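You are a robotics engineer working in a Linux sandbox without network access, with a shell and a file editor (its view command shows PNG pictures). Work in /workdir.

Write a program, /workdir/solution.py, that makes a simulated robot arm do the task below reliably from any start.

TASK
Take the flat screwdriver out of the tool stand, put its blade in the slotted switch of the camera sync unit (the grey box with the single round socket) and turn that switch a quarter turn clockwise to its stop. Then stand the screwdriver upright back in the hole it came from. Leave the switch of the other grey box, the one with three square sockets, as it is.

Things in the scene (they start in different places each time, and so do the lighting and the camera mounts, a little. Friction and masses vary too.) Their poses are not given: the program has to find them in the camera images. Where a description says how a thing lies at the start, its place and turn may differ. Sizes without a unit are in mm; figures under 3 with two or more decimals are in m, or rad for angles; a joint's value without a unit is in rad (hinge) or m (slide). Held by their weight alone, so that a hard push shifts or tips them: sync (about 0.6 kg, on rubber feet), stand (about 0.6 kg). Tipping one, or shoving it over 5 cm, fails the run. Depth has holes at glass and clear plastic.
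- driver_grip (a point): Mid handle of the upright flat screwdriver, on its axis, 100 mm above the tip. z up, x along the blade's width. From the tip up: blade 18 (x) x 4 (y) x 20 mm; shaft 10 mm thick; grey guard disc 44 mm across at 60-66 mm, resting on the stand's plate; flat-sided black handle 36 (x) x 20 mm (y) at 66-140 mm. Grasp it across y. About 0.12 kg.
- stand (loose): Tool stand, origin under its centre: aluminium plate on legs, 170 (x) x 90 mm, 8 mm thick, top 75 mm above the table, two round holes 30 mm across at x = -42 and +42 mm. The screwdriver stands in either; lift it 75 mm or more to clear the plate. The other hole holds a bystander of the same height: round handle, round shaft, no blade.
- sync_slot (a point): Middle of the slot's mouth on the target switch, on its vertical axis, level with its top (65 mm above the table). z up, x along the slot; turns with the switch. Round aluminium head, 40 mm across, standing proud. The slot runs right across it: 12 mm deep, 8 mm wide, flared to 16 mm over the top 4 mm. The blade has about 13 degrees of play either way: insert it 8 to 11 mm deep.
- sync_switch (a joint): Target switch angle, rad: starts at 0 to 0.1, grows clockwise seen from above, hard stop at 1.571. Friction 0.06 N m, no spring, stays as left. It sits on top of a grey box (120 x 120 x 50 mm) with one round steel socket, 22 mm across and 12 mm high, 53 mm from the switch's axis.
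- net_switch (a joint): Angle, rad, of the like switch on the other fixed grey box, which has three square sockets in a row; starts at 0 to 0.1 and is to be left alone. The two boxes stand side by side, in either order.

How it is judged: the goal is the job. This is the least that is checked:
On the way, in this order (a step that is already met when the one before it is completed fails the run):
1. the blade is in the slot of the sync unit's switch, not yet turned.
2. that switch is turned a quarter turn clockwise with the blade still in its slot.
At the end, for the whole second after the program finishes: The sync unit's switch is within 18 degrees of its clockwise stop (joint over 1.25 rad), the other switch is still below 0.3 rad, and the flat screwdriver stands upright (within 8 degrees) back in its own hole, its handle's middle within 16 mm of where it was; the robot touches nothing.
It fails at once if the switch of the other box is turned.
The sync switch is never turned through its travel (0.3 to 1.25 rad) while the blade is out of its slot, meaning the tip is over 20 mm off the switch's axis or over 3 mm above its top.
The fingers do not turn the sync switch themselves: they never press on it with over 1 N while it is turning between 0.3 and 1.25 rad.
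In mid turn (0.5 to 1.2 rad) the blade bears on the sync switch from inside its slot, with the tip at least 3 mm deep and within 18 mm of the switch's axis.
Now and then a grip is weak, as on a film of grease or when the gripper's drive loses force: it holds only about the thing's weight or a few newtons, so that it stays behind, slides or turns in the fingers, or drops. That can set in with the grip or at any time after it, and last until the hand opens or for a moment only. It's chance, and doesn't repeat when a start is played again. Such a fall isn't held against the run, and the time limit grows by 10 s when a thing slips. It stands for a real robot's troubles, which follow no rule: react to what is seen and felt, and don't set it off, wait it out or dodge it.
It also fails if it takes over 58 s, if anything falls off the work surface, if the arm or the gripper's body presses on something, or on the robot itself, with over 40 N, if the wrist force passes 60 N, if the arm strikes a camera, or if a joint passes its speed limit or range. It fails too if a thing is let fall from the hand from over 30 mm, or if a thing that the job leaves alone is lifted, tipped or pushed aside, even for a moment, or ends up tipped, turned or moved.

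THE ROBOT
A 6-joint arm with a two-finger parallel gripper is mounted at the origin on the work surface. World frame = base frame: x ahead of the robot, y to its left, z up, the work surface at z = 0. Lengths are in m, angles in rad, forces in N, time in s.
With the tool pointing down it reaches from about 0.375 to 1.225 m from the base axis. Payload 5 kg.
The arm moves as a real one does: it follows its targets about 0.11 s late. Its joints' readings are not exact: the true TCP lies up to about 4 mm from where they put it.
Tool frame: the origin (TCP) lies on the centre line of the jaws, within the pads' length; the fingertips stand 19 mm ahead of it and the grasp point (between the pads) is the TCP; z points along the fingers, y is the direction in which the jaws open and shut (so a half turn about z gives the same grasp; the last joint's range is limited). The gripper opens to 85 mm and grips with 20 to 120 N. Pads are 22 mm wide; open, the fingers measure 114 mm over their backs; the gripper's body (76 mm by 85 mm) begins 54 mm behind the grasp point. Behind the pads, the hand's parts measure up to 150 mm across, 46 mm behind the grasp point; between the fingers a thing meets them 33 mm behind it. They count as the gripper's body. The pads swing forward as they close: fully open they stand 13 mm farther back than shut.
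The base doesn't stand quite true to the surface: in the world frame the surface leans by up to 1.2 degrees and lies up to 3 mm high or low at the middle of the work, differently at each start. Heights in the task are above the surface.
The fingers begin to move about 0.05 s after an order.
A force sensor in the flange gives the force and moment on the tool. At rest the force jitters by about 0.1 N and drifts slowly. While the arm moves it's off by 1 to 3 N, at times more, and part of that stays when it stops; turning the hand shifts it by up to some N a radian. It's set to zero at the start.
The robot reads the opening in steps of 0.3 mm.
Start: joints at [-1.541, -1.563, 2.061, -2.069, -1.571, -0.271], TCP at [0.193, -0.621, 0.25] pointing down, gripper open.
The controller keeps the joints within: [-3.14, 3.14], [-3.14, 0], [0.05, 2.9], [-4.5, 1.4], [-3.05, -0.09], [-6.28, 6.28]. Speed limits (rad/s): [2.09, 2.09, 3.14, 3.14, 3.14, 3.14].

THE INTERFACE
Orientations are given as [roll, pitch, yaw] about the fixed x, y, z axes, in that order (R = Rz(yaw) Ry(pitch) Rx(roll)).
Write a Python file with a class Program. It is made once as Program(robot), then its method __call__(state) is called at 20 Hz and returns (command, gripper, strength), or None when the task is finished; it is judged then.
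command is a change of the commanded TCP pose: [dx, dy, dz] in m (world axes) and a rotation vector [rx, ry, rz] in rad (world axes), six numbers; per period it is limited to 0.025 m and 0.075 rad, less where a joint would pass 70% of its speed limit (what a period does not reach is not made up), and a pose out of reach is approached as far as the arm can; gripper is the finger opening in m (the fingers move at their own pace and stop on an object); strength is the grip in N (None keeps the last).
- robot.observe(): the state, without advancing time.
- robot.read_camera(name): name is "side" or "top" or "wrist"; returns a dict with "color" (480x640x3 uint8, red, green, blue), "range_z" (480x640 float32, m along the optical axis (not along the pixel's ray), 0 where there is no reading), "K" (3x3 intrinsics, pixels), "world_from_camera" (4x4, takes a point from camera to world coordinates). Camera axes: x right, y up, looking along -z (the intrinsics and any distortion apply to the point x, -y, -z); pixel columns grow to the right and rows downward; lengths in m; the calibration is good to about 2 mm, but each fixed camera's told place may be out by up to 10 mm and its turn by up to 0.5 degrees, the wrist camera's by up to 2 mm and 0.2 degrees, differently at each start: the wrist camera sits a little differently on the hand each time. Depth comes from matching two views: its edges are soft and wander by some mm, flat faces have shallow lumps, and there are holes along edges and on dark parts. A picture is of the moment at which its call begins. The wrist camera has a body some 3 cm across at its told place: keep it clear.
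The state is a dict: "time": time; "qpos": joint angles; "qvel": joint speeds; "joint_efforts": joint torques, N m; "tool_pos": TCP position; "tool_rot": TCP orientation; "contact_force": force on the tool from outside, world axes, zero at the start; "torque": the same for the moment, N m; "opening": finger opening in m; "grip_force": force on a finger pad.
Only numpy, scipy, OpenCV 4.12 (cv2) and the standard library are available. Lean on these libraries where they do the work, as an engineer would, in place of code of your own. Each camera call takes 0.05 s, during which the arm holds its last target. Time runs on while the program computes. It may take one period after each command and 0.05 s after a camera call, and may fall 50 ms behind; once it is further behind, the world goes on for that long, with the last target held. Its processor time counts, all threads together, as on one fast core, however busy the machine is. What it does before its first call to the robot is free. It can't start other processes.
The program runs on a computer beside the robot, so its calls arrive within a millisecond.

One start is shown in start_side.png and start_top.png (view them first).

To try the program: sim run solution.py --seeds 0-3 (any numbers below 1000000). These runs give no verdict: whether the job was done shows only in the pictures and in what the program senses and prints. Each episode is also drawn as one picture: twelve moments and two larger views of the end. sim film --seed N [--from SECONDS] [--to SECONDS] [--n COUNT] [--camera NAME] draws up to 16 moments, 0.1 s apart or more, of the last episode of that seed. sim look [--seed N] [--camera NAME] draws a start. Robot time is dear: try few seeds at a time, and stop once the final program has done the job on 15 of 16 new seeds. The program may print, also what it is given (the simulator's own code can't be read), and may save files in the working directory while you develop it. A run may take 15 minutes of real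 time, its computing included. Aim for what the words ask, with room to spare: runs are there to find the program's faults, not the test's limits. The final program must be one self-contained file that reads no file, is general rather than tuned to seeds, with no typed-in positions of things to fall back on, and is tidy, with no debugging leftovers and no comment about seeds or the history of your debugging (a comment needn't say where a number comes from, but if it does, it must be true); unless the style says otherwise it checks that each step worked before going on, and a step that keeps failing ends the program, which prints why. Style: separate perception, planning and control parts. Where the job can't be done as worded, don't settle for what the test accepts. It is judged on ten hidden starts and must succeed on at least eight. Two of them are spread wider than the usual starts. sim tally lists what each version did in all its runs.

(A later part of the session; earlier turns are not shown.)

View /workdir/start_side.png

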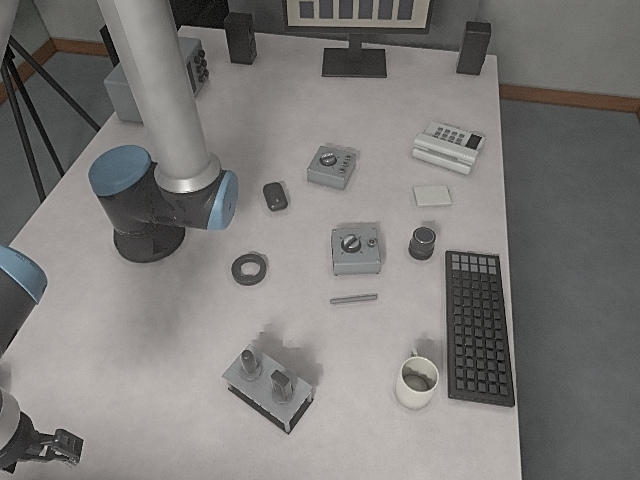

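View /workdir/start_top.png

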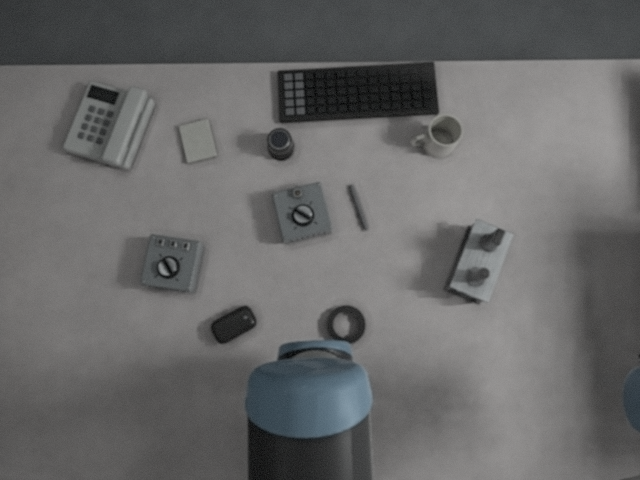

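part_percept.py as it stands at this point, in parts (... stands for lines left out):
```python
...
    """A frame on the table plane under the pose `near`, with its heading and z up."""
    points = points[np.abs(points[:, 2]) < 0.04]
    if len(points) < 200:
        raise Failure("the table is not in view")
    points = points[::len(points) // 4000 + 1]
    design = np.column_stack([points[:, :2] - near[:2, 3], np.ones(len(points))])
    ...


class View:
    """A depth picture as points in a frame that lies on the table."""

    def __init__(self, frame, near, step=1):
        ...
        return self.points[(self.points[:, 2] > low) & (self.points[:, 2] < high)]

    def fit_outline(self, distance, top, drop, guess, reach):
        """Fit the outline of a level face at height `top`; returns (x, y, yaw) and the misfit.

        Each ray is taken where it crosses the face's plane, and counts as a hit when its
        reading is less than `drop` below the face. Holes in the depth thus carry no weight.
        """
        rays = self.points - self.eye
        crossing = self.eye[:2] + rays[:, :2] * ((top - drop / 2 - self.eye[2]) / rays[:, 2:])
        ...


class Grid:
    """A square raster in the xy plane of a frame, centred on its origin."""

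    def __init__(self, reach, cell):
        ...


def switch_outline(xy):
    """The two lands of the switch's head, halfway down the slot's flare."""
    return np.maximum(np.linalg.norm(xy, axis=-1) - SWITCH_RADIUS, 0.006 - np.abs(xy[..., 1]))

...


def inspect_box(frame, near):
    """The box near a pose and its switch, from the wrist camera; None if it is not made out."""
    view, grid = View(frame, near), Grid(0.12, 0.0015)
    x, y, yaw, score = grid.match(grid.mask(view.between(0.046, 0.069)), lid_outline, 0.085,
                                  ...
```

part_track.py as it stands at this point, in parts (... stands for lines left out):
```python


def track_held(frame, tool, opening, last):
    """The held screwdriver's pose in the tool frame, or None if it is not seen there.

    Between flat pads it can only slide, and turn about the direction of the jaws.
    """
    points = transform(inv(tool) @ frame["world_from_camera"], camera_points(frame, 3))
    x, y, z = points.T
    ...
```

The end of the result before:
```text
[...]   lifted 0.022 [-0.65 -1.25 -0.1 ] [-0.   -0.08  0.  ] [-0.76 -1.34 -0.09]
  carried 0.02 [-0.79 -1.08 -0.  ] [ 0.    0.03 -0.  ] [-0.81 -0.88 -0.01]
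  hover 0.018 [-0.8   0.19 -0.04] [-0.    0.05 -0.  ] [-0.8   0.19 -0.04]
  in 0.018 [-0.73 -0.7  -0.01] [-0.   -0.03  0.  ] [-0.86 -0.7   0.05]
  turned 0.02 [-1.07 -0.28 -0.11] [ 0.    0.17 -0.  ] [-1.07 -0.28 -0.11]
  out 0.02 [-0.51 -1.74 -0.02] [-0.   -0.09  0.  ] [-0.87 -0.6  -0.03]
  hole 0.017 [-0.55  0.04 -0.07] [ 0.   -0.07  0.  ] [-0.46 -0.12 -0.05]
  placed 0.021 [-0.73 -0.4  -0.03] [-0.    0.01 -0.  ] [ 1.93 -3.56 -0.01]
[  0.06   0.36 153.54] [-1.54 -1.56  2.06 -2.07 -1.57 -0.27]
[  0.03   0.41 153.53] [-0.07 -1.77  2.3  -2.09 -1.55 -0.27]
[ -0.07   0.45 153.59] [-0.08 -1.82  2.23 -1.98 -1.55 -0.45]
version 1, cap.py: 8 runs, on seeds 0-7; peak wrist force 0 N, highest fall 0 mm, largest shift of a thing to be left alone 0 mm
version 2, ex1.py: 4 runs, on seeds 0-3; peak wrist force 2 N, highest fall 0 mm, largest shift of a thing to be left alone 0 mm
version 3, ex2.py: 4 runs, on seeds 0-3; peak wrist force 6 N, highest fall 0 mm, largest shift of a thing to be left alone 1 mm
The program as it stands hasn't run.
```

```bash
cd /workdir; cat > solution.py <<'E'
"""Turn the sync unit's switch with the flat screwdriver, then stand the screwdriver back.

The file has five parts: geometry, perception, planning, control and the task that ties them
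together. Poses are 4x4 matrices in the world frame unless said otherwise; lengths are in m.
The screwdriver's frame has its origin at the tip, z up the shaft and x along the blade's width.
"""
from dataclasses import dataclass
from itertools import product

import cv2
import numpy as np
from numpy.linalg import inv, norm
from scipy.optimize import least_squares
from scipy.spatial import KDTree
from scipy.spatial.transform import Rotation
from scipy.special import expit

cv2.setNumThreads(1)

BOX_SIZE, BOX_TOP = (0.120, 0.120), 0.050
SWITCH_RADIUS, SWITCH_TOP, SOCKET_DISTANCE = 0.020, 0.065, 0.053
SWITCH_TRAVEL, SLOT_DEPTH, BLADE_PLAY = np.pi / 2, 0.012, np.radians(13)
PLATE_SIZE, PLATE_TOP, HOLE_X = (0.170, 0.090), 0.075, 0.042
GUARD_RADIUS, GUARD_BOTTOM, GUARD_TOP = 0.022, 0.060, 0.066
HANDLE_SIZE, DRIVER_LENGTH, SHAFT_RADIUS = (0.036, 0.020), 0.140, 0.005


class Failure(Exception):
    """A step keeps failing, so the program ends."""


class Dropped(Exception):
    """The screwdriver is not between the fingers."""


# ================================================================ geometry

def pose(position=(0, 0, 0), rotvec=(0, 0, 0)):
    matrix = np.eye(4)
    matrix[:3, :3] = Rotation.from_rotvec(rotvec).as_matrix()
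    matrix[:3, 3] = position
    return matrix


def shift(x=0.0, y=0.0, z=0.0, yaw=0.0):
    return pose((x, y, z), (0, 0, yaw))


def transform(matrix, points):
    return points @ matrix[:3, :3].T + matrix[:3, 3]


def yaw_of(matrix):
    return np.arctan2(matrix[1, 0], matrix[0, 0])


def rotvec_of(matrix):
    return Rotation.from_matrix(matrix[:3, :3]).as_rotvec()


def swing_to(axis):
    """The smallest rotation that takes z to the given axis."""
    return Rotation.align_vectors(axis, (0, 0, 1))[0].as_rotvec()


def gap(a, b):
    """The distance and the angle between two poses."""
    return norm(a[:3, 3] - b[:3, 3]), norm(rotvec_of(inv(a) @ b))


def wrap(angle, period=2 * np.pi):
    return (angle + period / 2) % period - period / 2


def angles(period, count):
    return (np.arange(count) / count - 0.5) * period


def into_plane_frame(xy, x, y, yaw):
    c, s = np.cos(yaw), np.sin(yaw)
    return (xy - (x, y)) @ np.array([[c, -s], [s, c]])


def thin(points, count):
    return points[::len(points) // count + 1]


def box_distance(points, size, rounding=0.0):
    """Signed distance to a centred box, 2D or 3D, with rounded corners."""
    excess = np.abs(points) - np.asarray(size) / 2 + rounding
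    return norm(np.maximum(excess, 0), axis=-1) + np.minimum(excess.max(-1), 0) - rounding


def lid_outline(xy):
    return box_distance(xy, BOX_SIZE, 0.004)


def plate_outline(xy):
    return box_distance(xy, PLATE_SIZE)


def handle_outline(xy):
    return box_distance(xy, HANDLE_SIZE, 0.004)


def switch_outline(xy):
    """The two lands of the switch's head, halfway down the slot's flare."""
    return np.maximum(norm(xy, axis=-1) - SWITCH_RADIUS, 0.006 - np.abs(xy[..., 1]))


def driver_distance(points):
    """Signed distance to the screwdriver from points in its frame; the blade counts as shaft."""
    radius, z = norm(points[:, :2], axis=1), points[:, 2]

    def cylinder(r, low, high):
        return box_distance(np.column_stack([radius, z - (low + high) / 2]), (2 * r, high - low))

    handle = box_distance(points - (0, 0, (GUARD_TOP + DRIVER_LENGTH) / 2),
                          (*HANDLE_SIZE, DRIVER_LENGTH - GUARD_TOP), 0.003)
    return np.min([handle, cylinder(GUARD_RADIUS, GUARD_BOTTOM, GUARD_TOP),
                   cylinder(SHAFT_RADIUS, 0, GUARD_BOTTOM)], axis=0)


# ============================================================== perception

def world_points(frame, step=1):
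    """The depth readings of every `step`-th pixel as points in the world."""
    depth = frame["range_z"][::step, ::step]
    v, u = np.nonzero(depth > 0)
    z, k = depth[v, u], frame["K"]
    points = np.column_stack([(u * step - k[0, 2]) / k[0, 0] * z, (k[1, 2] - v * step) / k[1, 1] * z, -z])
    return transform(frame["world_from_camera"], points)


def table_frame(points, near):
    """A frame on the table's plane under the pose `near`, with the same heading and z up."""
    points = thin(points[np.abs(points[:, 2]) < 0.04], 4000)
    if len(points) < 200:
        raise Failure("the table is not in view")
    design = np.column_stack([points[:, :2] - near[:2, 3], np.ones(len(points))])
    plane = np.array([0, 0, np.median(points[:, 2])])
    for tolerance in (0.02, 0.01, 0.005, 0.003, 0.003):
        on = np.abs(design @ plane - points[:, 2]) < tolerance
        plane = np.linalg.lstsq(design[on], points[on, 2], rcond=None)[0]
    return pose((*near[:2, 3], plane[2]), (plane[1], -plane[0], 0)) @ shift(yaw=yaw_of(near))


class View:
    """A depth picture as points in a frame that lies on the table."""

    def __init__(self, frame, near, step=1):
        points = world_points(frame, step)
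        self.table = table_frame(points, near)
        self.points = transform(inv(self.table), points)
        self.eye = transform(inv(self.table), frame["world_from_camera"][:3, 3])

    def between(self, low, high):
        return self.points[(self.points[:, 2] > low) & (self.points[:, 2] < high)]

    def fit_outline(self, outline, top, drop, guess, reach):
        """Fit the outline of a level face at height `top`; returns (x, y, yaw) and the misfit.

        Each ray is taken where it crosses the face's plane, and counts as a hit if its reading
        is less than `drop` below the face. Holes in the depth and hidden parts carry no weight.
        """
        points = self.between(-0.02, top + 0.005)
        rays = points - self.eye
        xy = self.eye[:2] + rays[:, :2] * ((top - drop / 2 - self.eye[2]) / rays[:, 2:])
        near = np.flatnonzero((np.abs(xy - guess[:2]) < reach).all(1))
        near = thin(near[np.abs(outline(into_plane_frame(xy[near], *guess))) < 0.007], 3000)
        if len(near) < 100:
            return np.asarray(guess), 1.0
        xy, hit = xy[near], points[near, 2] > top - drop
        fit = least_squares(lambda p: expit(-outline(into_plane_frame(xy, *p)) / 0.0007) - hit,
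                            guess, x_scale=(0.001, 0.001, 0.03), ftol=1e-4, max_nfev=25)
        return fit.x, np.mean(np.abs(fit.fun) > 0.5)


class Grid:
    """A square raster in the xy plane of a frame, centred on its origin."""

    def __init__(self, reach, cell):
        self.cell, self.half = cell, round(reach / cell)
        self.size = 2 * self.half + 1

    def cells(self, points):
        """Row and column indices; points beyond the raster go to its border."""
        index = np.round(points[:, :2] / self.cell).astype(int) + self.half
        return tuple(np.clip(index, 0, self.size - 1).T[::-1])

    def xy(self, column_row):
        return (np.asarray(column_row) - self.half) * self.cell

    def heights(self, points):
        heights = np.zeros((self.size, self.size), np.float32)
        np.maximum.at(heights, self.cells(points), np.float32(points[:, 2]))
        return heights

    def mask(self, points):
        return np.uint8(self.heights(points) > 0)

    def match(self, points, outline, reach, yaws, count=1):
        """The best (x, y, yaw, score) of a shape that is filled with points and has an empty rim."""
        mask, half = np.float32(self.mask(points)), round(reach / self.cell) + 4
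        xy = np.stack(np.meshgrid(*[np.arange(-half, half + 1) * self.cell] * 2), -1)
        scores = []
        for yaw in yaws:
            distance = outline(into_plane_frame(xy, 0, 0, yaw)) / self.cell
            inside, rim = distance < -0.5, (distance > 1) & (distance < 4)
            kernel = np.float32(inside / inside.sum() - rim / rim.sum())
            scores.append(cv2.filter2D(mask, -1, kernel, borderType=cv2.BORDER_CONSTANT))
        best, found = np.max(scores, axis=0), []
        for _ in range(count):
            _, score, _, (column, row) = cv2.minMaxLoc(best)
            found.append((*self.xy((column, row)), yaws[np.argmax([s[row, column] for s in scores])], score))
            cv2.circle(best, (column, row), half, -1, cv2.FILLED)
        return found


class Survey:
    """The desk as a fixed camera sees it at the start: rough poses, and what stands how high."""

    def __init__(self, frame):
        view = View(frame, shift(x=0.6))  # the middle of the arm's reach ahead
        self.table, self.grid = view.table, Grid(0.7, 0.005)
        boxes = self.grid.match(view.between(0.040, 0.068), lid_outline, 0.085, angles(np.pi / 2, 10), 2)
        stands = self.grid.match(view.between(0.066, 0.170), plate_outline, 0.097, angles(np.pi, 20))
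        self.boxes, self.stands = ([self.table @ shift(x, y, 0, yaw) for x, y, yaw, score in found if score > 0.55]
                                   for found in (boxes, stands))
        self.raised = view.between(0.012, 0.22)

    def register(self, plate, hole):
        """Line the survey up with the wrist camera's view of the stand; leave out the screwdriver."""
        self.table = shift(*(plate @ shift(z=-PLATE_TOP) - self.stands[0])[:3, 3]) @ self.table
        at_hole = norm(transform(self.table, self.raised)[:, :2] - hole[:2, 3], axis=1) < 0.042
        self.raised[at_hole, 2] = np.minimum(self.raised[at_hole, 2], PLATE_TOP)

    def obstacles(self):
        return transform(self.table, self.raised)

    def height_at(self, points):
        """The greatest height above the table within 1 cm of each point."""
        heights = cv2.dilate(self.grid.heights(self.raised), np.ones((5, 5), np.uint8))
        return heights[self.grid.cells(transform(inv(self.table), points))]


@dataclass
class Box:
    slot: np.ndarray    # middle of the slot's mouth, x along the slot
    angle: float        # how far the switch stands clockwise of its first stop
    is_sync: bool


def inspect_box(frame, near):
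    """The box near a pose and its switch, from the wrist camera; None if it is not made out."""
    view, grid = View(frame, near), Grid(0.12, 0.0015)
    *lid, score = grid.match(view.between(0.046, 0.069), lid_outline, 0.085, angles(np.pi / 2, 12))[0]
    if score < 0.4:
        return None
    lid, _ = view.fit_outline(lid_outline, BOX_TOP, 0.004, lid, 0.095)
    raised = view.between(BOX_TOP + 0.0045, SWITCH_TOP + 0.004)
    raised = raised[lid_outline(into_plane_frame(raised[:, :2], *lid)) < -0.003]
    *head, score = grid.match(raised[raised[:, 2] > SWITCH_TOP - 0.002], switch_outline, SWITCH_RADIUS,
                              angles(np.pi, 12))[0]
    (x, y, yaw), misfit = view.fit_outline(switch_outline, SWITCH_TOP, 0.002, head, 0.03)
    raised = raised[norm(raised[:, :2] - (x, y), axis=1) > SWITCH_RADIUS + 0.012]
    _, _, stats, centres = cv2.connectedComponentsWithStats(grid.mask(raised))
    sockets = grid.xy(centres[1:][stats[1:, cv2.CC_STAT_AREA] * grid.cell ** 2 > 1.5e-4]) - (x, y)
    if score < 0.4 or misfit > 0.15 or not len(sockets):
        return None
    is_sync = (len(sockets) == 1 and abs(norm(sockets[0]) - SOCKET_DISTANCE) < 0.006
               and np.median(raised[:, 2]) > BOX_TOP + 0.009)
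    # The slot's travel is symmetric about the box's axis that points to the sockets.
    to_sockets = np.arctan2(*sockets.mean(0)[::-1])
    axis = to_sockets + wrap(lid[2] - to_sockets, np.pi / 2)
    off_axis = wrap(yaw - axis, np.pi)
    return Box(view.table @ shift(x, y, SWITCH_TOP, axis + off_axis), SWITCH_TRAVEL / 2 - off_axis, bool(is_sync))


@dataclass
class Stand:
    plate: np.ndarray   # middle of the plate's top
    driver: np.ndarray  # the flat screwdriver if it stands upright on the plate, else None


def inspect_stand(frame, near):
    """The stand near a pose and the flat screwdriver in it; None if the stand is not made out."""
    view, grid = View(frame, near), Grid(0.14, 0.0015)
    *plate, score = grid.match(view.between(PLATE_TOP - 0.003, 0.16), plate_outline, 0.097, angles(np.pi / 4, 8))[0]
    (x, y, yaw), misfit = view.fit_outline(plate_outline, PLATE_TOP, 0.004, plate, 0.11)
    if score < 0.4 or misfit > 0.2:
        return None
    stand = Stand(view.table @ shift(x, y, PLATE_TOP, yaw), None)
    tip = PLATE_TOP - GUARD_BOTTOM
    top = tip + DRIVER_LENGTH
    *handle, score = grid.match(view.between(top - 0.003, top + 0.004), handle_outline, 0.021, angles(np.pi, 16))[0]
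    (x, y, yaw), misfit = view.fit_outline(handle_outline, top, 0.003, handle, 0.03)
    if score > 0.6 and misfit < 0.14:
        stand.driver = view.table @ shift(x, y, tip, wrap(yaw, np.pi))
    return stand


def fit_driver(points, placed, freedoms, scale):
    """The pose `placed(p)` of the screwdriver that best explains the points, from p = 0."""
    fit = least_squares(lambda p: driver_distance(transform(inv(placed(p)), points)), np.zeros(freedoms),
                        loss="cauchy", f_scale=scale, x_scale=0.02, ftol=1e-3, max_nfev=20)
    return placed(fit.x)


def track_held(frame, tool, opening, last):
    """The held screwdriver's pose in the tool frame, or None if it is not seen there.

    Between flat pads it can only slide, and turn about the direction of the jaws.
    """
    points = transform(inv(tool), world_points(frame, 3))
    x, y, z = points.T
    off_fingers = np.abs(y) < np.where(z < 0.025, opening / 2 - 0.003, GUARD_RADIUS)
    points = points[off_fingers & (np.abs(x) < 0.07) & (z > -0.033) & (z < 0.105)]
    sample = thin(points, 200)

    def agreement(held):
        return np.exp(-(driver_distance(transform(inv(held), sample)) / 0.003) ** 2).sum()

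    held = max((pose(rotvec=(0, turn, 0)) @ last @ shift(z=-slide) for slide in np.arange(-0.03, 0.05, 0.006)
                for turn in (0, -0.12, 0.12, -0.25, 0.25, -0.4, 0.4)), key=agreement)
    for gate in (0.008, 0.003):
        local = transform(inv(held), points)
        near = (np.abs(driver_distance(local)) < gate) & (local[:, 2] > GUARD_TOP - gate)
        if near.sum() < 60:
            return None
        held = fit_driver(thin(points[near], 400), lambda p, at=held: pose((p[0], 0, p[1]), (0, p[2], 0)) @ at,
                          3, 0.001)
    return held


def fit_loose_driver(points, guess):
    """Fit the screwdriver in all six freedoms; returns its pose and the share of points on it."""
    middle, points = shift(z=0.09), thin(points, 300)
    for scale in (0.005, 0.0015):
        guess = fit_driver(points, lambda p, at=guess: at @ middle @ pose(p[:3], 5 * p[3:]) @ inv(middle), 6, scale)
    return guess, np.mean(np.abs(driver_distance(transform(inv(guess), points))) < 0.002)


@dataclass
class Fallen:
    driver: np.ndarray
    table: np.ndarray      # a frame on the table near it
    obstacles: np.ndarray  # points on the other things


def find_fallen(frame, near, survey):
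    """The screwdriver among the things that the survey did not show; None if it is not seen."""
    view, grid = View(frame, near, 2), Grid(0.45, 0.004)
    local = view.between(0.005, 0.22)
    points = transform(view.table, local)
    new = local[:, 2] > np.maximum(survey.height_at(points) + 0.006, 0.014)
    labels = cv2.connectedComponents(cv2.dilate(grid.mask(local[new]), None))[1][grid.cells(local)] * new
    counts = np.bincount(labels[new], minlength=1)
    fits = []
    for label in np.argsort(-counts)[:3]:
        blob = points[labels == label]
        if counts[label] < 150:
            break
        centre = blob.mean(0)
        axis = np.linalg.svd(blob - centre, full_matrices=False)[2][0]
        if not 0.05 < np.ptp(blob @ axis) < 0.19:
            continue
        for sign, roll in product((1, -1), np.radians([0, 60, 120])):
            guess = pose(centre - (0, 0, 0.01), swing_to(sign * axis)) @ shift(z=-0.09, yaw=roll)
            fits.append(fit_loose_driver(blob, guess))
    driver, share = max(fits, key=lambda fit: fit[1], default=(None, 0))
    if share < 0.6:
        return None
    around = points[~new & (driver_distance(transform(inv(driver), points)) > 0.014)]
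    beyond = survey.obstacles()
    beyond = beyond[norm(beyond[:, :2] - driver[:2, 3], axis=1) > 0.2]
    return Fallen(driver, view.table, np.vstack([thin(around, 4000), thin(beyond, 2000)]))


def mount_error(first, second):
    """The wrist camera's sideways error in the tool frame.

    Each argument is a tool pose and where the camera put one and the same point from there;
    the two tool poses differ by a turn about the tool's axis.
    """
    (tool_a, point_a), (tool_b, point_b) = first, second
    return shift(*np.linalg.solve((tool_a - tool_b)[:2, :2], (point_b - point_a)[:2]))


# ================================================================ planning

PERIOD = 0.05
DOWN = pose(rotvec=(np.pi, 0, 0))
GRASP = shift(z=0.112) @ DOWN   # the tool in the screwdriver's frame; the handle's end clears the palm
INSERT_DEPTH = 0.0095
SAFE_HEIGHT = 0.22              # of the empty hand, whose fingertips then clear the handles in the stand
SEARCH_HEIGHT = 0.33
FINGER_GAP = 0.013              # between each pad and the handle when the hand is open


def progress(duration, ramp=0.4):
    """Shares of a move done after each period, for a move that takes `duration` at full speed."""
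    ramp = max(min(ramp, np.sqrt(duration * ramp)), 0.15)
    count = int(np.ceil((max(duration, ramp) + ramp) / PERIOD))
    time = (np.arange(count) + 0.5) * PERIOD
    done = np.cumsum(np.minimum(np.minimum(time, time[::-1]), ramp))
    return done / done[-1]


def polar(tool):
    """A tool pose as radius, bearing, height, lean (2) and turn about its own axis."""
    x, y, z = tool[:3, 3]
    lean = swing_to(-tool[:3, 2])
    return np.array([np.hypot(x, y), np.arctan2(y, x), z, *lean[:2], yaw_of(pose(rotvec=-lean) @ tool)])


def from_polar(radius, bearing, z, lean_x, lean_y, turn):
    return pose((radius * np.cos(bearing), radius * np.sin(bearing), z), (lean_x, lean_y, 0)) @ shift(yaw=turn) @ DOWN


def plan_path(start, goal, speed, unwind=False):
    """Tool poses, one a period, on an arc about the base, so that they stay within reach.

    With `unwind` the hand turns the way that keeps the last joint off its limits, else the short way.
    """
    a, b = polar(start), polar(goal)
    if not unwind:
        b[5] = a[5] + wrap(b[5] - a[5])
    travel = norm([b[0] - a[0], (b[1] - a[1]) * max(a[0], b[0]), b[2] - a[2]])
    duration = max(travel / speed, np.hypot(norm(b[3:5] - a[3:5]) / 0.8, (b[5] - a[5]) / 1.4))
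    return [from_polar(*(a + share * (b - a))) for share in progress(duration)]


def facing_out(frame, middle=0.0):
    """Of a frame and its half turn about z, the one whose heading is nearer to `middle`."""
    return frame @ shift(yaw=np.pi) if abs(wrap(yaw_of(frame) - middle)) > np.pi / 2 else frame


def own_hole(stand):
    """The screwdriver's pose when it stands in the middle of the hole it is seen in."""
    seen = inv(stand.plate) @ stand.driver
    return stand.plate @ shift(np.copysign(HOLE_X, seen[0, 3]), 0, -GUARD_BOTTOM, yaw_of(seen))


def carry_height(survey, hole, slot):
    """The tip's height above the table that clears all between hole and slot, with room to slide."""
    way = np.array([tool[:2, 3] for tool in plan_path(hole @ DOWN, slot @ DOWN, 0.2)])
    near = KDTree(way).query(survey.obstacles()[:, :2], distance_upper_bound=0.04)[0] < 0.04
    return survey.raised[near, 2].max(initial=PLATE_TOP) + 0.035


def opening_for(grasp):
    """The opening that leaves a gap on both sides of the handle, for a tool pose in its frame."""
    return np.abs(grasp[:2, 1]) @ HANDLE_SIZE + 2 * FINGER_GAP


def hand_clearance(tool, opening, obstacles, table):
    """The least distance from the hand, its camera and the wrist to the obstacles and the table."""
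    finger = opening / 2 + 0.0075
    parts = [((0, finger, -0.003), (0.022, 0.015, 0.044)), ((0, -finger, -0.003), (0.022, 0.015, 0.044)),
             ((0, 0, -0.06), (0.04, opening + 0.065, 0.07)), ((0, 0, -0.11), (0.085, 0.085, 0.112)),
             ((0.07, 0, -0.123), (0.07, 0.05, 0.05)), ((0, 0, -0.25), (0.13, 0.13, 0.2))]
    points, on_table = transform(inv(tool), obstacles), (inv(table) @ tool)[2]
    return min(min(box_distance(points - centre, size).min(initial=1.0),
                   on_table @ (*centre, 1) - np.abs(on_table[:3]) @ size / 2) for centre, size in parts)


def reachable(tool):
    """Whether the wrist, well behind the fingers, keeps off the base and within the arm's reach."""
    return 0.36 < norm((tool @ shift(z=-0.27))[:2, 3]) < 1.1


def plan_pickup(fallen):
    """A tool pose in a fallen screwdriver's frame, or None if no grasp is free.

    The hand slants over the handle's end with its camera towards the tip, so that a slant the
    other way stands the screwdriver up.
    """
    options = []
    for roll, slant in product(angles(2 * np.pi, 4), np.radians(np.arange(0, 81, 10))):
        for back in (0.003, 0.006, 0.009, 0.012, 0.015):
            grasp = shift(yaw=roll) @ GRASP @ pose(rotvec=(0, -slant, 0)) @ shift(z=-back)
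            tool = fallen.driver @ grasp
            lean = np.arccos(-tool[2, 2])
            if lean > np.radians(55) or not reachable(tool @ shift(z=-0.04)):
                break
            clearance = min(hand_clearance(tool @ shift(z=-away), opening_for(grasp), fallen.obstacles, fallen.table)
                            for away in (0, 0.04))
            if clearance > 0.002:
                options.append((lean ** 2 + slant ** 2 + 40 * back + 3 * abs(tool[2, 1]), grasp))
                break
    return min(options, key=lambda option: option[0], default=(0, None))[1]


def plan_set_down(hole, grasp, tool, survey):
    """The screwdriver's pose in its hole, turned so that a slanted hand fits; None if none does."""
    table, obstacles = hole @ shift(z=GUARD_BOTTOM - PLATE_TOP), thin(survey.obstacles(), 4000)
    seats = [hole @ shift(yaw=yaw) for yaw in angles(2 * np.pi, 24)]
    seats = [seat for seat in seats if reachable(seat @ grasp @ shift(z=-0.06)) and reachable(seat @ grasp)
             and hand_clearance(seat @ grasp, opening_for(grasp), obstacles, table) > 0.015]

    def cost(seat):
        # Fingers that point back at the base keep the forearm high and the wrist's joints in mid range.
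        outward = (seat @ grasp)[:2, 2] @ hole[:2, 3] / norm(hole[:2, 3])
        return 3 * outward + 0.3 * abs(polar(seat @ grasp)[5] - polar(tool)[5])

    return min(seats, key=cost, default=None)


# ================================================================= control

GRIP = 30.0          # N: firm, yet the handle slides before a knock overloads the wrist
TOUCH_FORCE = 7.0    # N: above the force sensor's error in a move


class Arm:
    """Motions as generators: each yields a command and is sent the next state."""

    def __init__(self, robot):
        self.robot = robot
        self.state = robot.observe()
        self.target = self.tool()
        self.opening = self.state["opening"]
        self.holding = False
        self.mount = np.eye(4)

    def tool(self):
        return pose(self.state["tool_pos"], Rotation.from_euler("xyz", self.state["tool_rot"]).as_rotvec())

    def picture(self):
        """A wrist camera frame, its pose corrected for the measured error of its mount."""
        self.state = self.robot.observe()
        frame, tool = self.robot.read_camera("wrist"), self.tool()
        return dict(frame, world_from_camera=tool @ self.mount @ inv(tool) @ frame["world_from_camera"])

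    def step(self, target):
        command = np.r_[target[:3, 3] - self.target[:3, 3], rotvec_of(target @ inv(self.target))]
        self.target = target
        self.state = yield command, self.opening, GRIP
        if self.holding and self.state["opening"] < HANDLE_SIZE[1] / 2:
            self.holding = False
            raise Dropped

    def wait(self, seconds, done=lambda: False):
        for _ in range(round(seconds / PERIOD)):
            yield from self.step(self.target)
            if done():
                return

    def settle(self):
        yield from self.wait(0.6, lambda: np.abs(self.state["qvel"]).max() < 0.012)

    def follow(self, path, stop=lambda: False):
        """Follow tool poses and come to rest; returns whether `stop` cut the move short."""
        for target in path:
            yield from self.step(target)
            if stop():
                yield from self.step(self.tool())  # take back the target's lead over the arm
                yield from self.settle()
                return True
        yield from self.settle()
        return False

    def move(self, goal, speed, unwind=False):
        """A move in free space, made up if the joints' speed limits left part of it undone."""
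        for _ in range(3):
            yield from self.follow(plan_path(self.target, goal, speed, unwind))
            distance, angle = gap(self.tool(), goal)
            if distance < 0.002 and angle < 0.01:
                return
            yield from self.wait(0.2)
            self.target, unwind = self.tool(), False
        raise Failure("the arm does not reach its goal")

    def approach(self, goal, speed):
        """A move that ends early on contact; returns whether it did."""
        rest = self.state["contact_force"]
        return (yield from self.follow(plan_path(self.target, goal, speed),
                                       lambda: norm(self.state["contact_force"] - rest) > TOUCH_FORCE))

    def rise(self, height, speed=0.3):
        if self.target[2, 3] < height - 0.005:
            yield from self.move(shift(z=height - self.target[2, 3]) @ self.target, speed)

    def travel(self, goal):
        """Take the empty hand to a pose above the things on the desk."""
        yield from self.rise(SAFE_HEIGHT - 0.015)
        yield from self.move(goal, 0.45, unwind=True)

    def open(self, opening):
        self.holding, self.opening = False, opening
        yield from self.wait(1.0, lambda: self.state["opening"] > opening - 0.002)

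    def close(self):
        self.opening = 0.0
        yield from self.wait(0.7, lambda: self.state["grip_force"] > GRIP / 2)
        self.holding = True
        yield from self.wait(0.1)


# ==================================================================== task

TRIES = 3
STOP_TORQUE = 0.07   # N m over the switch's friction; the box itself turns only at several times that
JAM_TORQUE = 0.35


class Task:
    def __init__(self, robot):
        self.robot, self.arm = robot, Arm(robot)
        self.survey = self.box = self.plate = self.hole = None
        self.held = inv(GRASP)   # the screwdriver in the tool frame, as last seen
        self.gripped = self.held  # the same when the fingers closed
        self.turned = False

    def run(self):
        self.survey_desk()
        yield from self.find_sync_switch()
        lost_at = None
        for _ in range(2 * TRIES):
            try:
                if lost_at is not None and (yield from self.pick_up_fallen(lost_at)):
                    yield from self.stand_up_fallen()
                lost_at = None
                driver = yield from self.look_at_stand()
                if self.turned:
                    return
                yield from self.take(driver)
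                yield from self.work_switch()
                yield from self.put_back()
                if not self.turned:
                    raise Failure("the switch could not be turned to its stop")
            except Dropped:
                print("The screwdriver left the fingers; looking for it.")
                lost_at = self.arm.tool()
        raise Failure("the screwdriver keeps slipping out of the fingers")

    # ---- looking

    def survey_desk(self):
        for camera in ("top", "side") * 2:
            self.survey = Survey(self.robot.read_camera(camera))
            if self.survey.stands and len(self.survey.boxes) == 2:
                return
        raise Failure("the stand and the two boxes were not found")

    def see(self, inspect, near, good=lambda seen: True):
        """What `inspect` makes of the wrist camera's picture, or None if it keeps failing."""
        for _ in range(TRIES):
            seen = inspect(self.arm.picture(), near)
            if seen is not None and good(seen):
                return seen
        return None

    def find_sync_switch(self):
        """Find the sync unit, and measure the camera's mount by seeing its switch from two sides."""
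        arm = self.arm
        for near in sorted(self.survey.boxes, key=lambda box: gap(box, arm.target)[0]):
            yield from arm.travel(near @ shift(z=SAFE_HEIGHT, yaw=-SWITCH_TRAVEL / 2) @ DOWN)
            box = self.see(inspect_box, near)
            if box is not None and box.is_sync:
                break
        else:
            raise Failure("no box with a single round socket was found")
        first = arm.tool(), box.slot[:3, 3]
        turn = wrap(yaw_of(arm.target) + np.pi / 2 - yaw_of(box.slot))
        yield from arm.travel(box.slot @ shift(z=SAFE_HEIGHT - SWITCH_TOP, yaw=turn) @ DOWN)
        self.box = box
        self.look_at_switch()
        arm.mount = mount_error(first, (arm.tool(), self.box.slot[:3, 3]))
        if norm(arm.mount[:3, 3]) > 0.008:
            raise Failure("two views of the switch disagree")

    def look_at_switch(self):
        self.box = self.see(inspect_box, self.box.slot, lambda box: box.is_sync)
        if self.box is None:
            raise Failure("the sync unit's switch is no longer seen")

    def look_at_stand(self):
        """The pose of the screwdriver, which must stand upright in its hole."""
        near = self.survey.stands[0] if self.plate is None else self.plate @ shift(z=-PLATE_TOP)
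        for aside in (0.0, 0.03):
            yield from self.arm.travel(near @ shift(x=-aside, z=SAFE_HEIGHT + 0.02) @ DOWN)
            stand = self.see(inspect_stand, near, lambda seen: seen.driver is not None)
            if stand is not None:
                break
        else:
            raise Failure("the flat screwdriver is not seen upright in the stand")
        hole = own_hole(stand)
        if self.hole is None:
            self.survey.register(stand.plate, hole)
        elif gap(hole, self.hole)[0] > HOLE_X:
            raise Failure("the screwdriver is not in its own hole")
        if gap(hole, stand.driver)[0] > 0.013:
            raise Failure("the screwdriver is not seated in its hole")
        self.plate, self.hole = stand.plate, hole
        return stand.driver

    # ---- holding

    def look_in_hand(self):
        """Update the screwdriver's pose in the hand; returns how far its tip has moved there."""
        held = self.see(lambda frame, last: track_held(frame, self.arm.tool(), self.arm.state["opening"], last),
                        self.held)
        if held is None:
            yield from self.arm.wait(0.3)
            raise Failure("the screwdriver is not seen in the hand")
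        moved, self.held = gap(held, self.held)[0], held
        return moved

    def slipped(self):
        """Whether the grip has yielded since the fingers closed."""
        return gap(self.held, self.gripped)[0] > 0.0025 or self.arm.state["grip_force"] < GRIP / 3

    def driver(self):
        return self.arm.tool() @ self.held

    def grip(self, grasp):
        yield from self.arm.close()
        self.held = inv(grasp)
        yield from self.look_in_hand()
        self.gripped = self.held

    def carry(self, goal, speed, unwind=False):
        """Move the screwdriver to a pose, then see how it sits in the hand."""
        yield from self.arm.move(goal @ inv(self.held), speed, unwind)
        return (yield from self.look_in_hand())

    def lower(self, seat, hover):
        """Line the screwdriver up `hover` above a pose and lower it there; returns what height is left."""
        for _ in range(TRIES):
            yield from self.arm.approach(seat @ shift(z=hover) @ inv(self.held), 0.15)
            before = self.held
            yield from self.look_in_hand()
            if norm((inv(before) @ self.held)[:2, 3]) < 0.002:
                break
        yield from self.arm.approach(seat @ inv(self.held), 0.04 if hover < 0.03 else 0.08)
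        yield from self.look_in_hand()
        return (inv(seat) @ self.driver())[2, 3]

    def regrip(self, seat):
        """Rest the screwdriver on what is under it, loosen the fingers about it and grip it anew."""
        print("The screwdriver slipped in the fingers; gripping it anew.")
        yield from self.arm.approach(seat @ inv(self.held), 0.04)
        yield from self.arm.open(HANDLE_SIZE[1] + 0.018)
        yield from self.arm.approach(seat @ GRASP, 0.1)
        yield from self.grip(GRASP)

    # ---- the job's steps

    def take(self, driver):
        """Grip the screwdriver in the stand and lift it clear."""
        arm = self.arm
        arm.opening = opening_for(GRASP)
        yield from arm.move(driver @ shift(z=0.06) @ GRASP, 0.3)
        if (yield from arm.approach(driver @ GRASP, 0.15)):
            raise Failure("the hand met something on its way down to the handle")
        yield from self.grip(GRASP)
        lift = carry_height(self.survey, self.hole, self.box.slot) - PLATE_TOP + GUARD_BOTTOM
        for _ in range(TRIES + 1):
            for height in (0.025, lift):
                yield from self.carry(self.hole @ shift(z=height), 0.15)
                if self.slipped():
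                    break
            else:
                return
            if height > GUARD_BOTTOM:
                yield from self.lower(self.hole, GUARD_BOTTOM + 0.01)
            yield from self.regrip(self.hole)
        raise Failure("the screwdriver keeps slipping as it is lifted")

    def work_switch(self):
        """Turn the switch until it is seen at its stop, and leave the blade well above it."""
        height = carry_height(self.survey, self.hole, self.box.slot) - SWITCH_TOP
        yield from self.carry(facing_out(self.box.slot, np.pi / 4) @ shift(z=height), 0.3, unwind=True)
        self.look_at_switch()
        for _ in range(TRIES):
            slot = facing_out(self.box.slot, yaw_of(self.driver()))
            if (yield from self.insert(slot)):
                slot = yield from self.turn(slot)
                yield from self.withdraw(slot)
            yield from self.carry(slot @ shift(z=height), 0.15)
            self.look_at_switch()
            self.turned = self.box.angle > SWITCH_TRAVEL - 0.1
            if self.turned:
                print(f"The switch stands at {self.box.angle:.2f} rad.")
                return

    def insert(self, slot):
        """Put the blade in the slot with a sound grip; returns whether that worked."""
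        if (yield from self.lower(slot @ shift(z=-INSERT_DEPTH), INSERT_DEPTH + 0.008)) > 0.002:
            return False
        if self.slipped():
            yield from self.regrip(slot @ shift(z=-SLOT_DEPTH))
            yield from self.carry(slot @ shift(z=-INSERT_DEPTH), 0.04)
        return True

    def turn(self, slot):
        """Turn clockwise until the stop is felt, then free the blade; returns the slot's new pose."""
        arm, seat = self.arm, slot @ shift(z=-INSERT_DEPTH)

        def swept():
            return -wrap(yaw_of(inv(slot) @ self.driver()) + np.pi / 2) + np.pi / 2

        def sweep(turns, torque):
            rest = arm.state["torque"][2]
            return arm.follow([seat @ shift(yaw=-turn) @ inv(self.held) for turn in turns],
                              lambda: arm.state["torque"][2] - rest > torque
                              or arm.state["opening"] > HANDLE_SIZE[1] + 0.004)

        expected = SWITCH_TRAVEL - self.box.angle + BLADE_PLAY
        if not (yield from sweep(progress(expected / 0.8) * (expected - 0.03), JAM_TORQUE)):
            felt = yield from sweep(expected + np.arange(-0.02, 0.25, 0.01), STOP_TORQUE)
            self.turned = felt and not self.slipped()
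        end = swept()
        back = min(BLADE_PLAY + 0.04, max(end, 0))
        yield from sweep(end - progress(back / 0.8) * back, JAM_TORQUE)
        return slot @ shift(yaw=back - end)

    def withdraw(self, slot):
        """Raise the blade to the slot's mouth, gripping anew if the screwdriver stays behind."""
        for _ in range(TRIES):
            yield from self.arm.move(shift(z=0.007) @ self.arm.target, 0.05)
            yield from self.look_in_hand()
            if not self.slipped():
                return
            yield from self.regrip(slot @ shift(z=-SLOT_DEPTH))
        raise Failure("the screwdriver keeps staying behind in the slot")

    def put_back(self):
        lift = carry_height(self.survey, self.hole, self.box.slot) - PLATE_TOP + GUARD_BOTTOM
        yield from self.carry(self.hole @ shift(z=lift), 0.3, unwind=True)
        yield from self.set_down(self.hole)

    def set_down(self, seat):
        """Lower the screwdriver into its hole until the guard is on the plate, and let go."""
        arm = self.arm
        for _ in range(TRIES):
            if (yield from self.lower(seat @ shift(z=0.0005), GUARD_BOTTOM + 0.01)) < 0.004:
                yield from arm.open(opening_for(inv(self.held)))
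                yield from arm.move(arm.target @ shift(z=-0.085), 0.3)
                return
            yield from self.carry(seat @ shift(z=GUARD_BOTTOM + 0.04), 0.15)
            stand = self.see(inspect_stand, self.plate)
            if stand is not None:
                seat = stand.plate @ inv(self.plate) @ seat
                self.plate = stand.plate
        raise Failure("the screwdriver does not go into its hole")

    # ---- after a drop

    def search(self, lost_at):
        """Look for the screwdriver about where it was lost; None if it fell back into its hole."""
        arm = self.arm
        arm.opening = 0.085
        yield from arm.wait(0.2)
        yield from arm.rise(SAFE_HEIGHT + 0.04)
        radius, bearing = polar(lost_at)[:2]
        for out, aside, turn in ((0.03, 0, 0), (0, 0.25, -1.2), (0, -0.25, 1.2)):
            view = from_polar(max(radius + out, 0.42), bearing + aside, SEARCH_HEIGHT, 0, 0, bearing + turn)
            yield from arm.travel(view)
            frame = arm.picture()
            fallen = find_fallen(frame, view, self.survey)
            if fallen is not None:
                return fallen
            stand = inspect_stand(frame, self.plate)
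            if stand is not None and stand.driver is not None:
                return None
        raise Failure("the fallen screwdriver was not found")

    def pick_up_fallen(self, lost_at):
        """Pick the screwdriver up from where it fell; returns False if it is back in the stand."""
        arm = self.arm
        fallen = yield from self.search(lost_at)
        if fallen is None:
            return False
        grasp = plan_pickup(fallen)
        if grasp is None:
            raise Failure("the fallen screwdriver lies where the hand cannot grasp it")
        arm.opening = opening_for(grasp)
        ready = fallen.driver @ grasp @ shift(z=-0.06)
        yield from arm.travel(shift(z=max(SAFE_HEIGHT - ready[2, 3], 0)) @ ready)
        points = world_points(arm.picture(), 2)
        points = points[(np.abs(driver_distance(transform(inv(fallen.driver), points))) < 0.007)
                        & (transform(inv(fallen.table), points)[:, 2] > 0.008)]
        driver = fit_loose_driver(points, fallen.driver)[0] if len(points) > 150 else fallen.driver
        yield from arm.approach(driver @ grasp @ shift(z=-0.04), 0.2)
        if (yield from arm.approach(driver @ grasp, 0.05)):
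            yield from arm.move(arm.target @ shift(z=-0.002), 0.05)
        yield from self.grip(grasp)
        return True

    def stand_up_fallen(self):
        """Turn the screwdriver upright in the air and stand it in its hole."""
        arm = self.arm
        axis = self.driver()[:3, 2]
        away = axis if axis[2] > 0.7 else np.array([0, 0, 1])  # a blade left in the slot comes out endwise
        for _ in range(TRIES):
            start = arm.target
            yield from self.carry(pose(0.015 * away) @ self.driver(), 0.08)
            if gap(self.held, self.gripped)[0] < 0.006:
                break
            yield from arm.approach(start, 0.05)
            yield from arm.open(opening_for(inv(self.held)))
            yield from self.grip(inv(self.gripped))
        seat = plan_set_down(self.hole, inv(self.held), arm.target, self.survey)
        if seat is None:
            raise Failure("the slanted hand has no room at the stand")
        yield from arm.rise(0.3, 0.25)
        yield from self.carry(seat @ shift(z=0.175), 0.3, unwind=True)
        yield from self.set_down(seat)


class Program:
    def __init__(self, robot):
        self.robot, self.steps = robot, None

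    def __call__(self, state):
        try:
            if self.steps is None:
                self.steps = Task(self.robot).run()
                return next(self.steps)
            return self.steps.send(state)
        except StopIteration:
            print("Done: the switch is at its stop and the screwdriver stands in its hole.")
        except Failure as failure:
            print(f"Stopped: {failure}.")
        return None
E
cat > tail.py <<'E'

# ---------------- dev tail
import pickle, sys, traceback
np.set_printoptions(precision=1,suppress=True,linewidth=170)
LOG=[];FR=[];CTX={}
DROP=None
def where():
    f=sys._getframe();n=[]
    while f:
        if isinstance(f.f_locals.get('self'),Task) and f.f_code.co_name not in('run','see','<lambda>','w'): n.append(f.f_code.co_name)
        f=f.f_back
    return '/'.join(n[::-1])
_pic=Arm.picture
def pic(self):
    f=_pic(self); FR.append(dict(f,T=self.tool(),st=self.state,name=where())); return f
Arm.picture=pic
_step=Arm.step
def step(self,t):
    LOG.append(dict(self.state,ph=where())); 
    if DROP: yield from DROP(self,LOG[-1]['ph'])
    yield from _step(self,t)
Arm.step=step
_lih=Task.look_in_hand
def lih(self):
    CTX['task']=self
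    r=yield from _lih(self); d=inv(self.gripped)@self.held
    if VERB or norm(d[:3,3])>0.0015: print(f"  {self.arm.state['time']:.1f}",where(),(GRASP@self.held)[:3,3]*1000,np.degrees(rotvec_of(GRASP@self.held))[1].round(1),'grip',round(self.arm.state['grip_force'],1),round(self.arm.state['opening']*1000,1))
    return r
Task.look_in_hand=lih
_ib=inspect_box
def inspect_box(f,n):
    b=_ib(f,n)
    if VERB or b is None: print('  box',b and (b.slot[:3,3]*1000,round(b.angle,3),round(yaw_of(b.slot)+b.angle,3),b.is_sync))
    if b and b.is_sync: CTX.setdefault('box',[]).append(b)
    return b
_is=inspect_stand
def inspect_stand(f,n):
    b=_is(f,n)
    if VERB or b is None or b.driver is None: print('  stand',b and (b.plate[:3,3]*1000,b.driver is not None and b.driver[:3,3]*1000))
    if b and b.driver is not None: CTX.setdefault('stand',[]).append(b)
    return b
_P=Program
class Program(_P):
    def __call__(s,st):
        try: c=super().__call__(st)
        except Exception: print(traceback.format_exc()); c=None
        if c is None:
            t=CTX.get('task'); name='x'
            if t:
                name=f"{int(t.survey.stands[0][0,3]*1000)}_{int(-t.survey.stands[0][1,3]*1000)}"
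                B=CTX['box'];S=CTX['stand'];B0=B[min(2,len(B)-1)]
                print(name,'mount',t.arm.mount[:2,3]*1000,'q0 %.2f'%B[0].angle,'box moved',(B[-1].slot-B0.slot)[:2,3]*1000,'%.1f deg'%np.degrees(yaw_of(B[-1].slot)+B[-1].angle-yaw_of(B0.slot)-B0.angle),'stand moved',(S[-1].plate-S[0].plate)[:2,3]*1000,'driver',(S[-1].driver-S[0].driver)[:2,3]*1000,'carry %.3f'%carry_height(t.survey,t.hole,B0.slot))
            odd=[(round(l['time'],2),l['ph'],round(l['grip_force'],1),round(l['opening']*1000,1)) for a,l in zip(LOG,LOG[1:]) if abs(a['grip_force']-l['grip_force'])>4 and 'grip' not in l['ph'] and 'set_down' != l['ph'].split('/')[-1]]
            if odd: print('grip changes',odd[:8])
            pickle.dump((LOG,FR,t and t.survey.__dict__|{'grid':None}),open(f'data/run_{name}.pkl','wb'))
        return c
E
mk(){ cat solution.py tail.py > dev.py; echo "$1" >> dev.py; }; mk "VERB=True"; sim run dev.py --seeds 4-7
```

```text
seed 4: ran (28.27 s, 0.82 s of it while the program computed)
  peaks (forces smoothed over 0.04 s; joint_speed as a share of its limit): {'wrist_N': 3.09, 'joint_speed': 0.43}
  printed:
      box (array([626.1, -10.2,  65. ]), np.float64(0.04), np.float64(0.489), True)
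      box (array([625.3, -10.8,  64.9]), np.float64(0.066), np.float64(0.491), True)
      stand (array([ 501. , -302.1,   77.4]), array([ 539. , -319. ,   16.8]))
      8.5 take/grip/lih [-0.1 -0.  -0.3] 0.2 grip 32.1 19.6
      9.2 take/carry/lih [ 0.1 -0.  -0.3] 0.1 grip 31.8 19.6
      10.4 take/carry/lih [ 0.1 -0.  -0.3] 0.2 grip 31.8 19.6
      12.1 work_switch/carry/lih [ 0.  -0.  -0.4] 0.2 grip 31.8 19.6
      box (array([625.8, -11. ,  65. ]), np.float64(0.058), np.float64(0.491), True)
      13.2 work_switch/insert/lower/lih [ 0.3 -0.  -0.3] 0.1 grip 31.8 19.6
      14.1 work_switch/insert/lower/lih [ 0.2 -0.  -0.4] 0.1 grip 31.8 19.6
      19.6 work_switch/withdraw/lih [ 0.1 -0.  -0.3] 0.2 grip 31.8 19.6
      20.6 work_switch/carry/lih [ 0.1 -0.  -0.3] 0.2 grip 31.8 19.6
      box (array([625.4, -11. ,  64.9]), np.float64(1.558), np.float64(0.486), True)
    The switch stands at 1.56 rad.
      22.5 put_back/carry/lih [ 0.2 -0.  -0.4] 0.1 grip 31.8 19.6
      23.3 put_back/set_down/lower/lih [ 0.1 -0.  -0.4] 0.2 grip 31.8 19.6
      24.8 put_back/set_down/lower/lih [ 0.1 -0.  -0.4] 0.2 grip 31.8 19.6
      stand (array([ 500.8, -301.9,   77.5]), array([ 538.2, -318. ,   16.8]))
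    Done: the switch is at its stop and the screwdriver stands in its hole.
    490_304 mount [0.6 0.4] q0 0.04 box moved [-0.3  0. ] -0.3 deg stand moved [-0.2  0.2] driver [-0.8  0.9] carry 0.118
seed 5: ran (31.07 s, 0.92 s of it while the program computed)
  peaks (forces smoothed over 0.04 s; joint_speed as a share of its limit): {'wrist_N': 2.64, 'joint_speed': 0.43}
  printed:
      box (array([482.4, -41.5,  62.2]), np.float64(0.026), np.float64(0.594), False)
      box (array([533. , 209. ,  66.5]), np.float64(0.053), np.float64(0.632), True)
      box (array([533. , 209.4,  66.4]), np.float64(0.056), np.float64(0.633), True)
      stand (array([ 641. , -243.1,   68.7]), array([ 600.4, -241.8,    8.9]))
      10.2 take/grip/lih [-0.8 -0.  -0.4] 0.1 grip 32.0 19.6
      10.9 take/carry/lih [-0.9 -0.  -0.5] 0.1 grip 31.9 19.6
      12.1 take/carry/lih [-0.8 -0.  -0.5] 0.1 grip 31.9 19.6
      14.4 work_switch/carry/lih [-0.5 -0.  -0.5] -0.1 grip 31.8 19.6
      box (array([532.8, 209.2,  66.4]), np.float64(0.06), np.float64(0.629), True)
      15.4 work_switch/insert/lower/lih [-0.7 -0.  -0.5] 0.0 grip 31.8 19.6
      16.4 work_switch/insert/lower/lih [-0.7 -0.  -0.5] -0.0 grip 31.8 19.6
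      21.9 work_switch/withdraw/lih [-0.7 -0.  -0.5] 0.0 grip 31.8 19.6
      22.9 work_switch/carry/lih [-0.7 -0.  -0.5] 0.0 grip 31.8 19.6
      box (array([532. , 209.5,  66.4]), np.float64(1.583), np.float64(0.629), True)
    The switch stands at 1.58 rad.
      25.4 put_back/carry/lih [-0.8 -0.  -0.6] 0.0 grip 31.8 19.6
      26.2 put_back/set_down/lower/lih [-1.1 -0.  -0.6] 0.2 grip 31.8 19.6
      27.7 put_back/set_down/lower/lih [-0.9 -0.  -0.5] 0.1 grip 31.8 19.6
      stand (array([ 640.7, -243. ,   68.7]), array([ 599.4, -241. ,    8.9]))
    Done: the switch is at its stop and the screwdriver stands in its hole.
    634_249 mount [-0.3  0.1] q0 0.05 box moved [-0.8  0.3] -0.0 deg stand moved [-0.4  0.1] driver [-1.   0.8] carry 0.115
seed 6: ran (32.96 s, 0.86 s of it while the program computed)
  peaks (forces smoothed over 0.04 s; joint_speed as a share of its limit): {'wrist_N': 2.71, 'joint_speed': 0.47}
  printed:
      box (array([432. ,  -6.9,  68.9]), np.float64(0.114), np.float64(0.693), True)
      box (array([431.9,  -8.6,  68.8]), np.float64(0.065), np.float64(0.695), True)
      stand (array([ 396.2, -203.9,   78.8]), array([ 438. , -204.7,   18. ]))
      8.3 take/grip/lih [-0.4  0.   0. ] 0.1 grip 32.6 19.6
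      9.0 take/carry/lih [-0.6  0.   0. ] 0.3 grip 32.5 19.6
      10.2 take/carry/lih [-0.3  0.   0.1] 0.1 grip 32.5 19.6
      11.5 work_switch/carry/lih [-0.3  0.   0.1] 0.1 grip 32.3 19.6
      box (array([432.6,  -7.9,  68.9]), np.float64(0.077), np.float64(0.694), True)
      12.6 work_switch/insert/lower/lih [-0.4  0.   0.1] 0.2 grip 32.3 19.6
      13.6 work_switch/insert/lower/lih [-0.3  0.   0.1] 0.1 grip 32.3 19.6
      17.9 work_switch/withdraw/lih [-0.1 -0.  -0. ] 0.0 grip 32.3 19.6
      18.9 work_switch/carry/lih [-0.5  0.   0. ] 0.2 grip 32.3 19.6
      box (array([432.5,  -7.7,  68.9]), np.float64(1.322), np.float64(0.695), True)
      19.9 work_switch/insert/lower/lih [-0.1 -0.  -0. ] 0.1 grip 32.3 19.6
      20.9 work_switch/insert/lower/lih [-0.3  0.   0.1] 0.1 grip 32.3 19.6
      24.7 work_switch/withdraw/lih [-0.3  0.   0.1] 0.1 grip 32.3 19.6
      25.7 work_switch/carry/lih [-0.3  0.   0.1] 0.1 grip 32.3 19.6
      box (array([432.7,  -7.9,  68.9]), np.float64(1.553), np.float64(0.697), True)
    The switch stands at 1.55 rad.
      27.2 put_back/carry/lih [-0.  0.  0.] -0.0 grip 32.3 19.6
      28.0 put_back/set_down/lower/lih [-0.6  0.   0.1] 0.3 grip 32.3 19.6
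      29.5 put_back/set_down/lower/lih [-0.4 -0.  -0. ] 0.1 grip 32.3 19.6
      stand (array([ 395.9, -204.1,   78.7]), array([ 437.3, -203.8,   18. ]))
    Done: the switch is at its stop and the screwdriver stands in its hole.
    395_214 mount [ 1.2 -0.1] q0 0.11 box moved [0.1 0. ] 0.2 deg stand moved [-0.3 -0.2] driver [-0.7  0.9] carry 0.116
seed 7: ran (34.48 s, 0.88 s of it while the program computed)
  peaks (forces smoothed over 0.04 s; joint_speed as a share of its limit): {'wrist_N': 2.78, 'joint_speed': 0.52}
  printed:
      box (array([524.9, 164.1,  69.4]), np.float64(0.075), np.float64(1.056), False)
      box (array([489. , 381.8,  72.7]), np.float64(0.025), np.float64(0.59), True)
      box (array([487.2, 379.8,  72.6]), np.float64(0.0), np.float64(0.592), True)
      stand (array([ 584.9, -370.4,   71.3]), array([ 545.4, -359.9,   11.4]))
      11.4 take/grip/lih [-0.3 -0.  -0.3] 0.1 grip 33.1 19.6
      12.1 take/carry/lih [-0.5 -0.  -0.4] 0.2 grip 32.9 19.6
      13.3 take/carry/lih [-0.2 -0.  -0.4] 0.1 grip 32.9 19.6
      16.7 work_switch/carry/lih [-0.2 -0.  -0.4] 0.1 grip 32.9 19.6
      box (array([489.3, 379.9,  72.6]), np.float64(-0.003), np.float64(0.591), True)
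      17.7 work_switch/insert/lower/lih [-0.3 -0.  -0.4] 0.1 grip 32.9 19.6
      18.6 work_switch/insert/lower/lih [-0.2 -0.  -0.5] 0.1 grip 32.9 19.6
      24.2 work_switch/withdraw/lih [-0.2 -0.  -0.5] 0.1 grip 32.8 19.6
      25.2 work_switch/carry/lih [-0.1 -0.  -0.4] 0.1 grip 32.8 19.6
      box (array([488.4, 379.6,  72.6]), np.float64(1.544), np.float64(0.579), True)
    The switch stands at 1.54 rad.
      28.7 put_back/carry/lih [-0.4 -0.  -0.4] 0.2 grip 32.9 19.6
      29.5 put_back/set_down/lower/lih [-0.2 -0.  -0.4] 0.1 grip 32.9 19.6
      31.0 put_back/set_down/lower/lih [-0.3 -0.  -0.5] 0.1 grip 32.9 19.6
      stand (array([ 585.1, -370.4,   71.3]), array([ 544.5, -359.3,   11.4]))
    Done: the switch is at its stop and the screwdriver stands in its hole.
    585_374 mount [1.6 1. ] q0 0.02 box moved [-0.9 -0.3] -0.7 deg stand moved [ 0.1 -0. ] driver [-1.   0.6] carry 0.119
seed 4 drawn, picture: /workdir/pics/film_20_4.png
seed 5 drawn, picture: /workdir/pics/film_20_5.png
seed 6 drawn, picture: /workdir/pics/film_20_6.png
seed 7 drawn, picture: /workdir/pics/film_20_7.png
4 run
```

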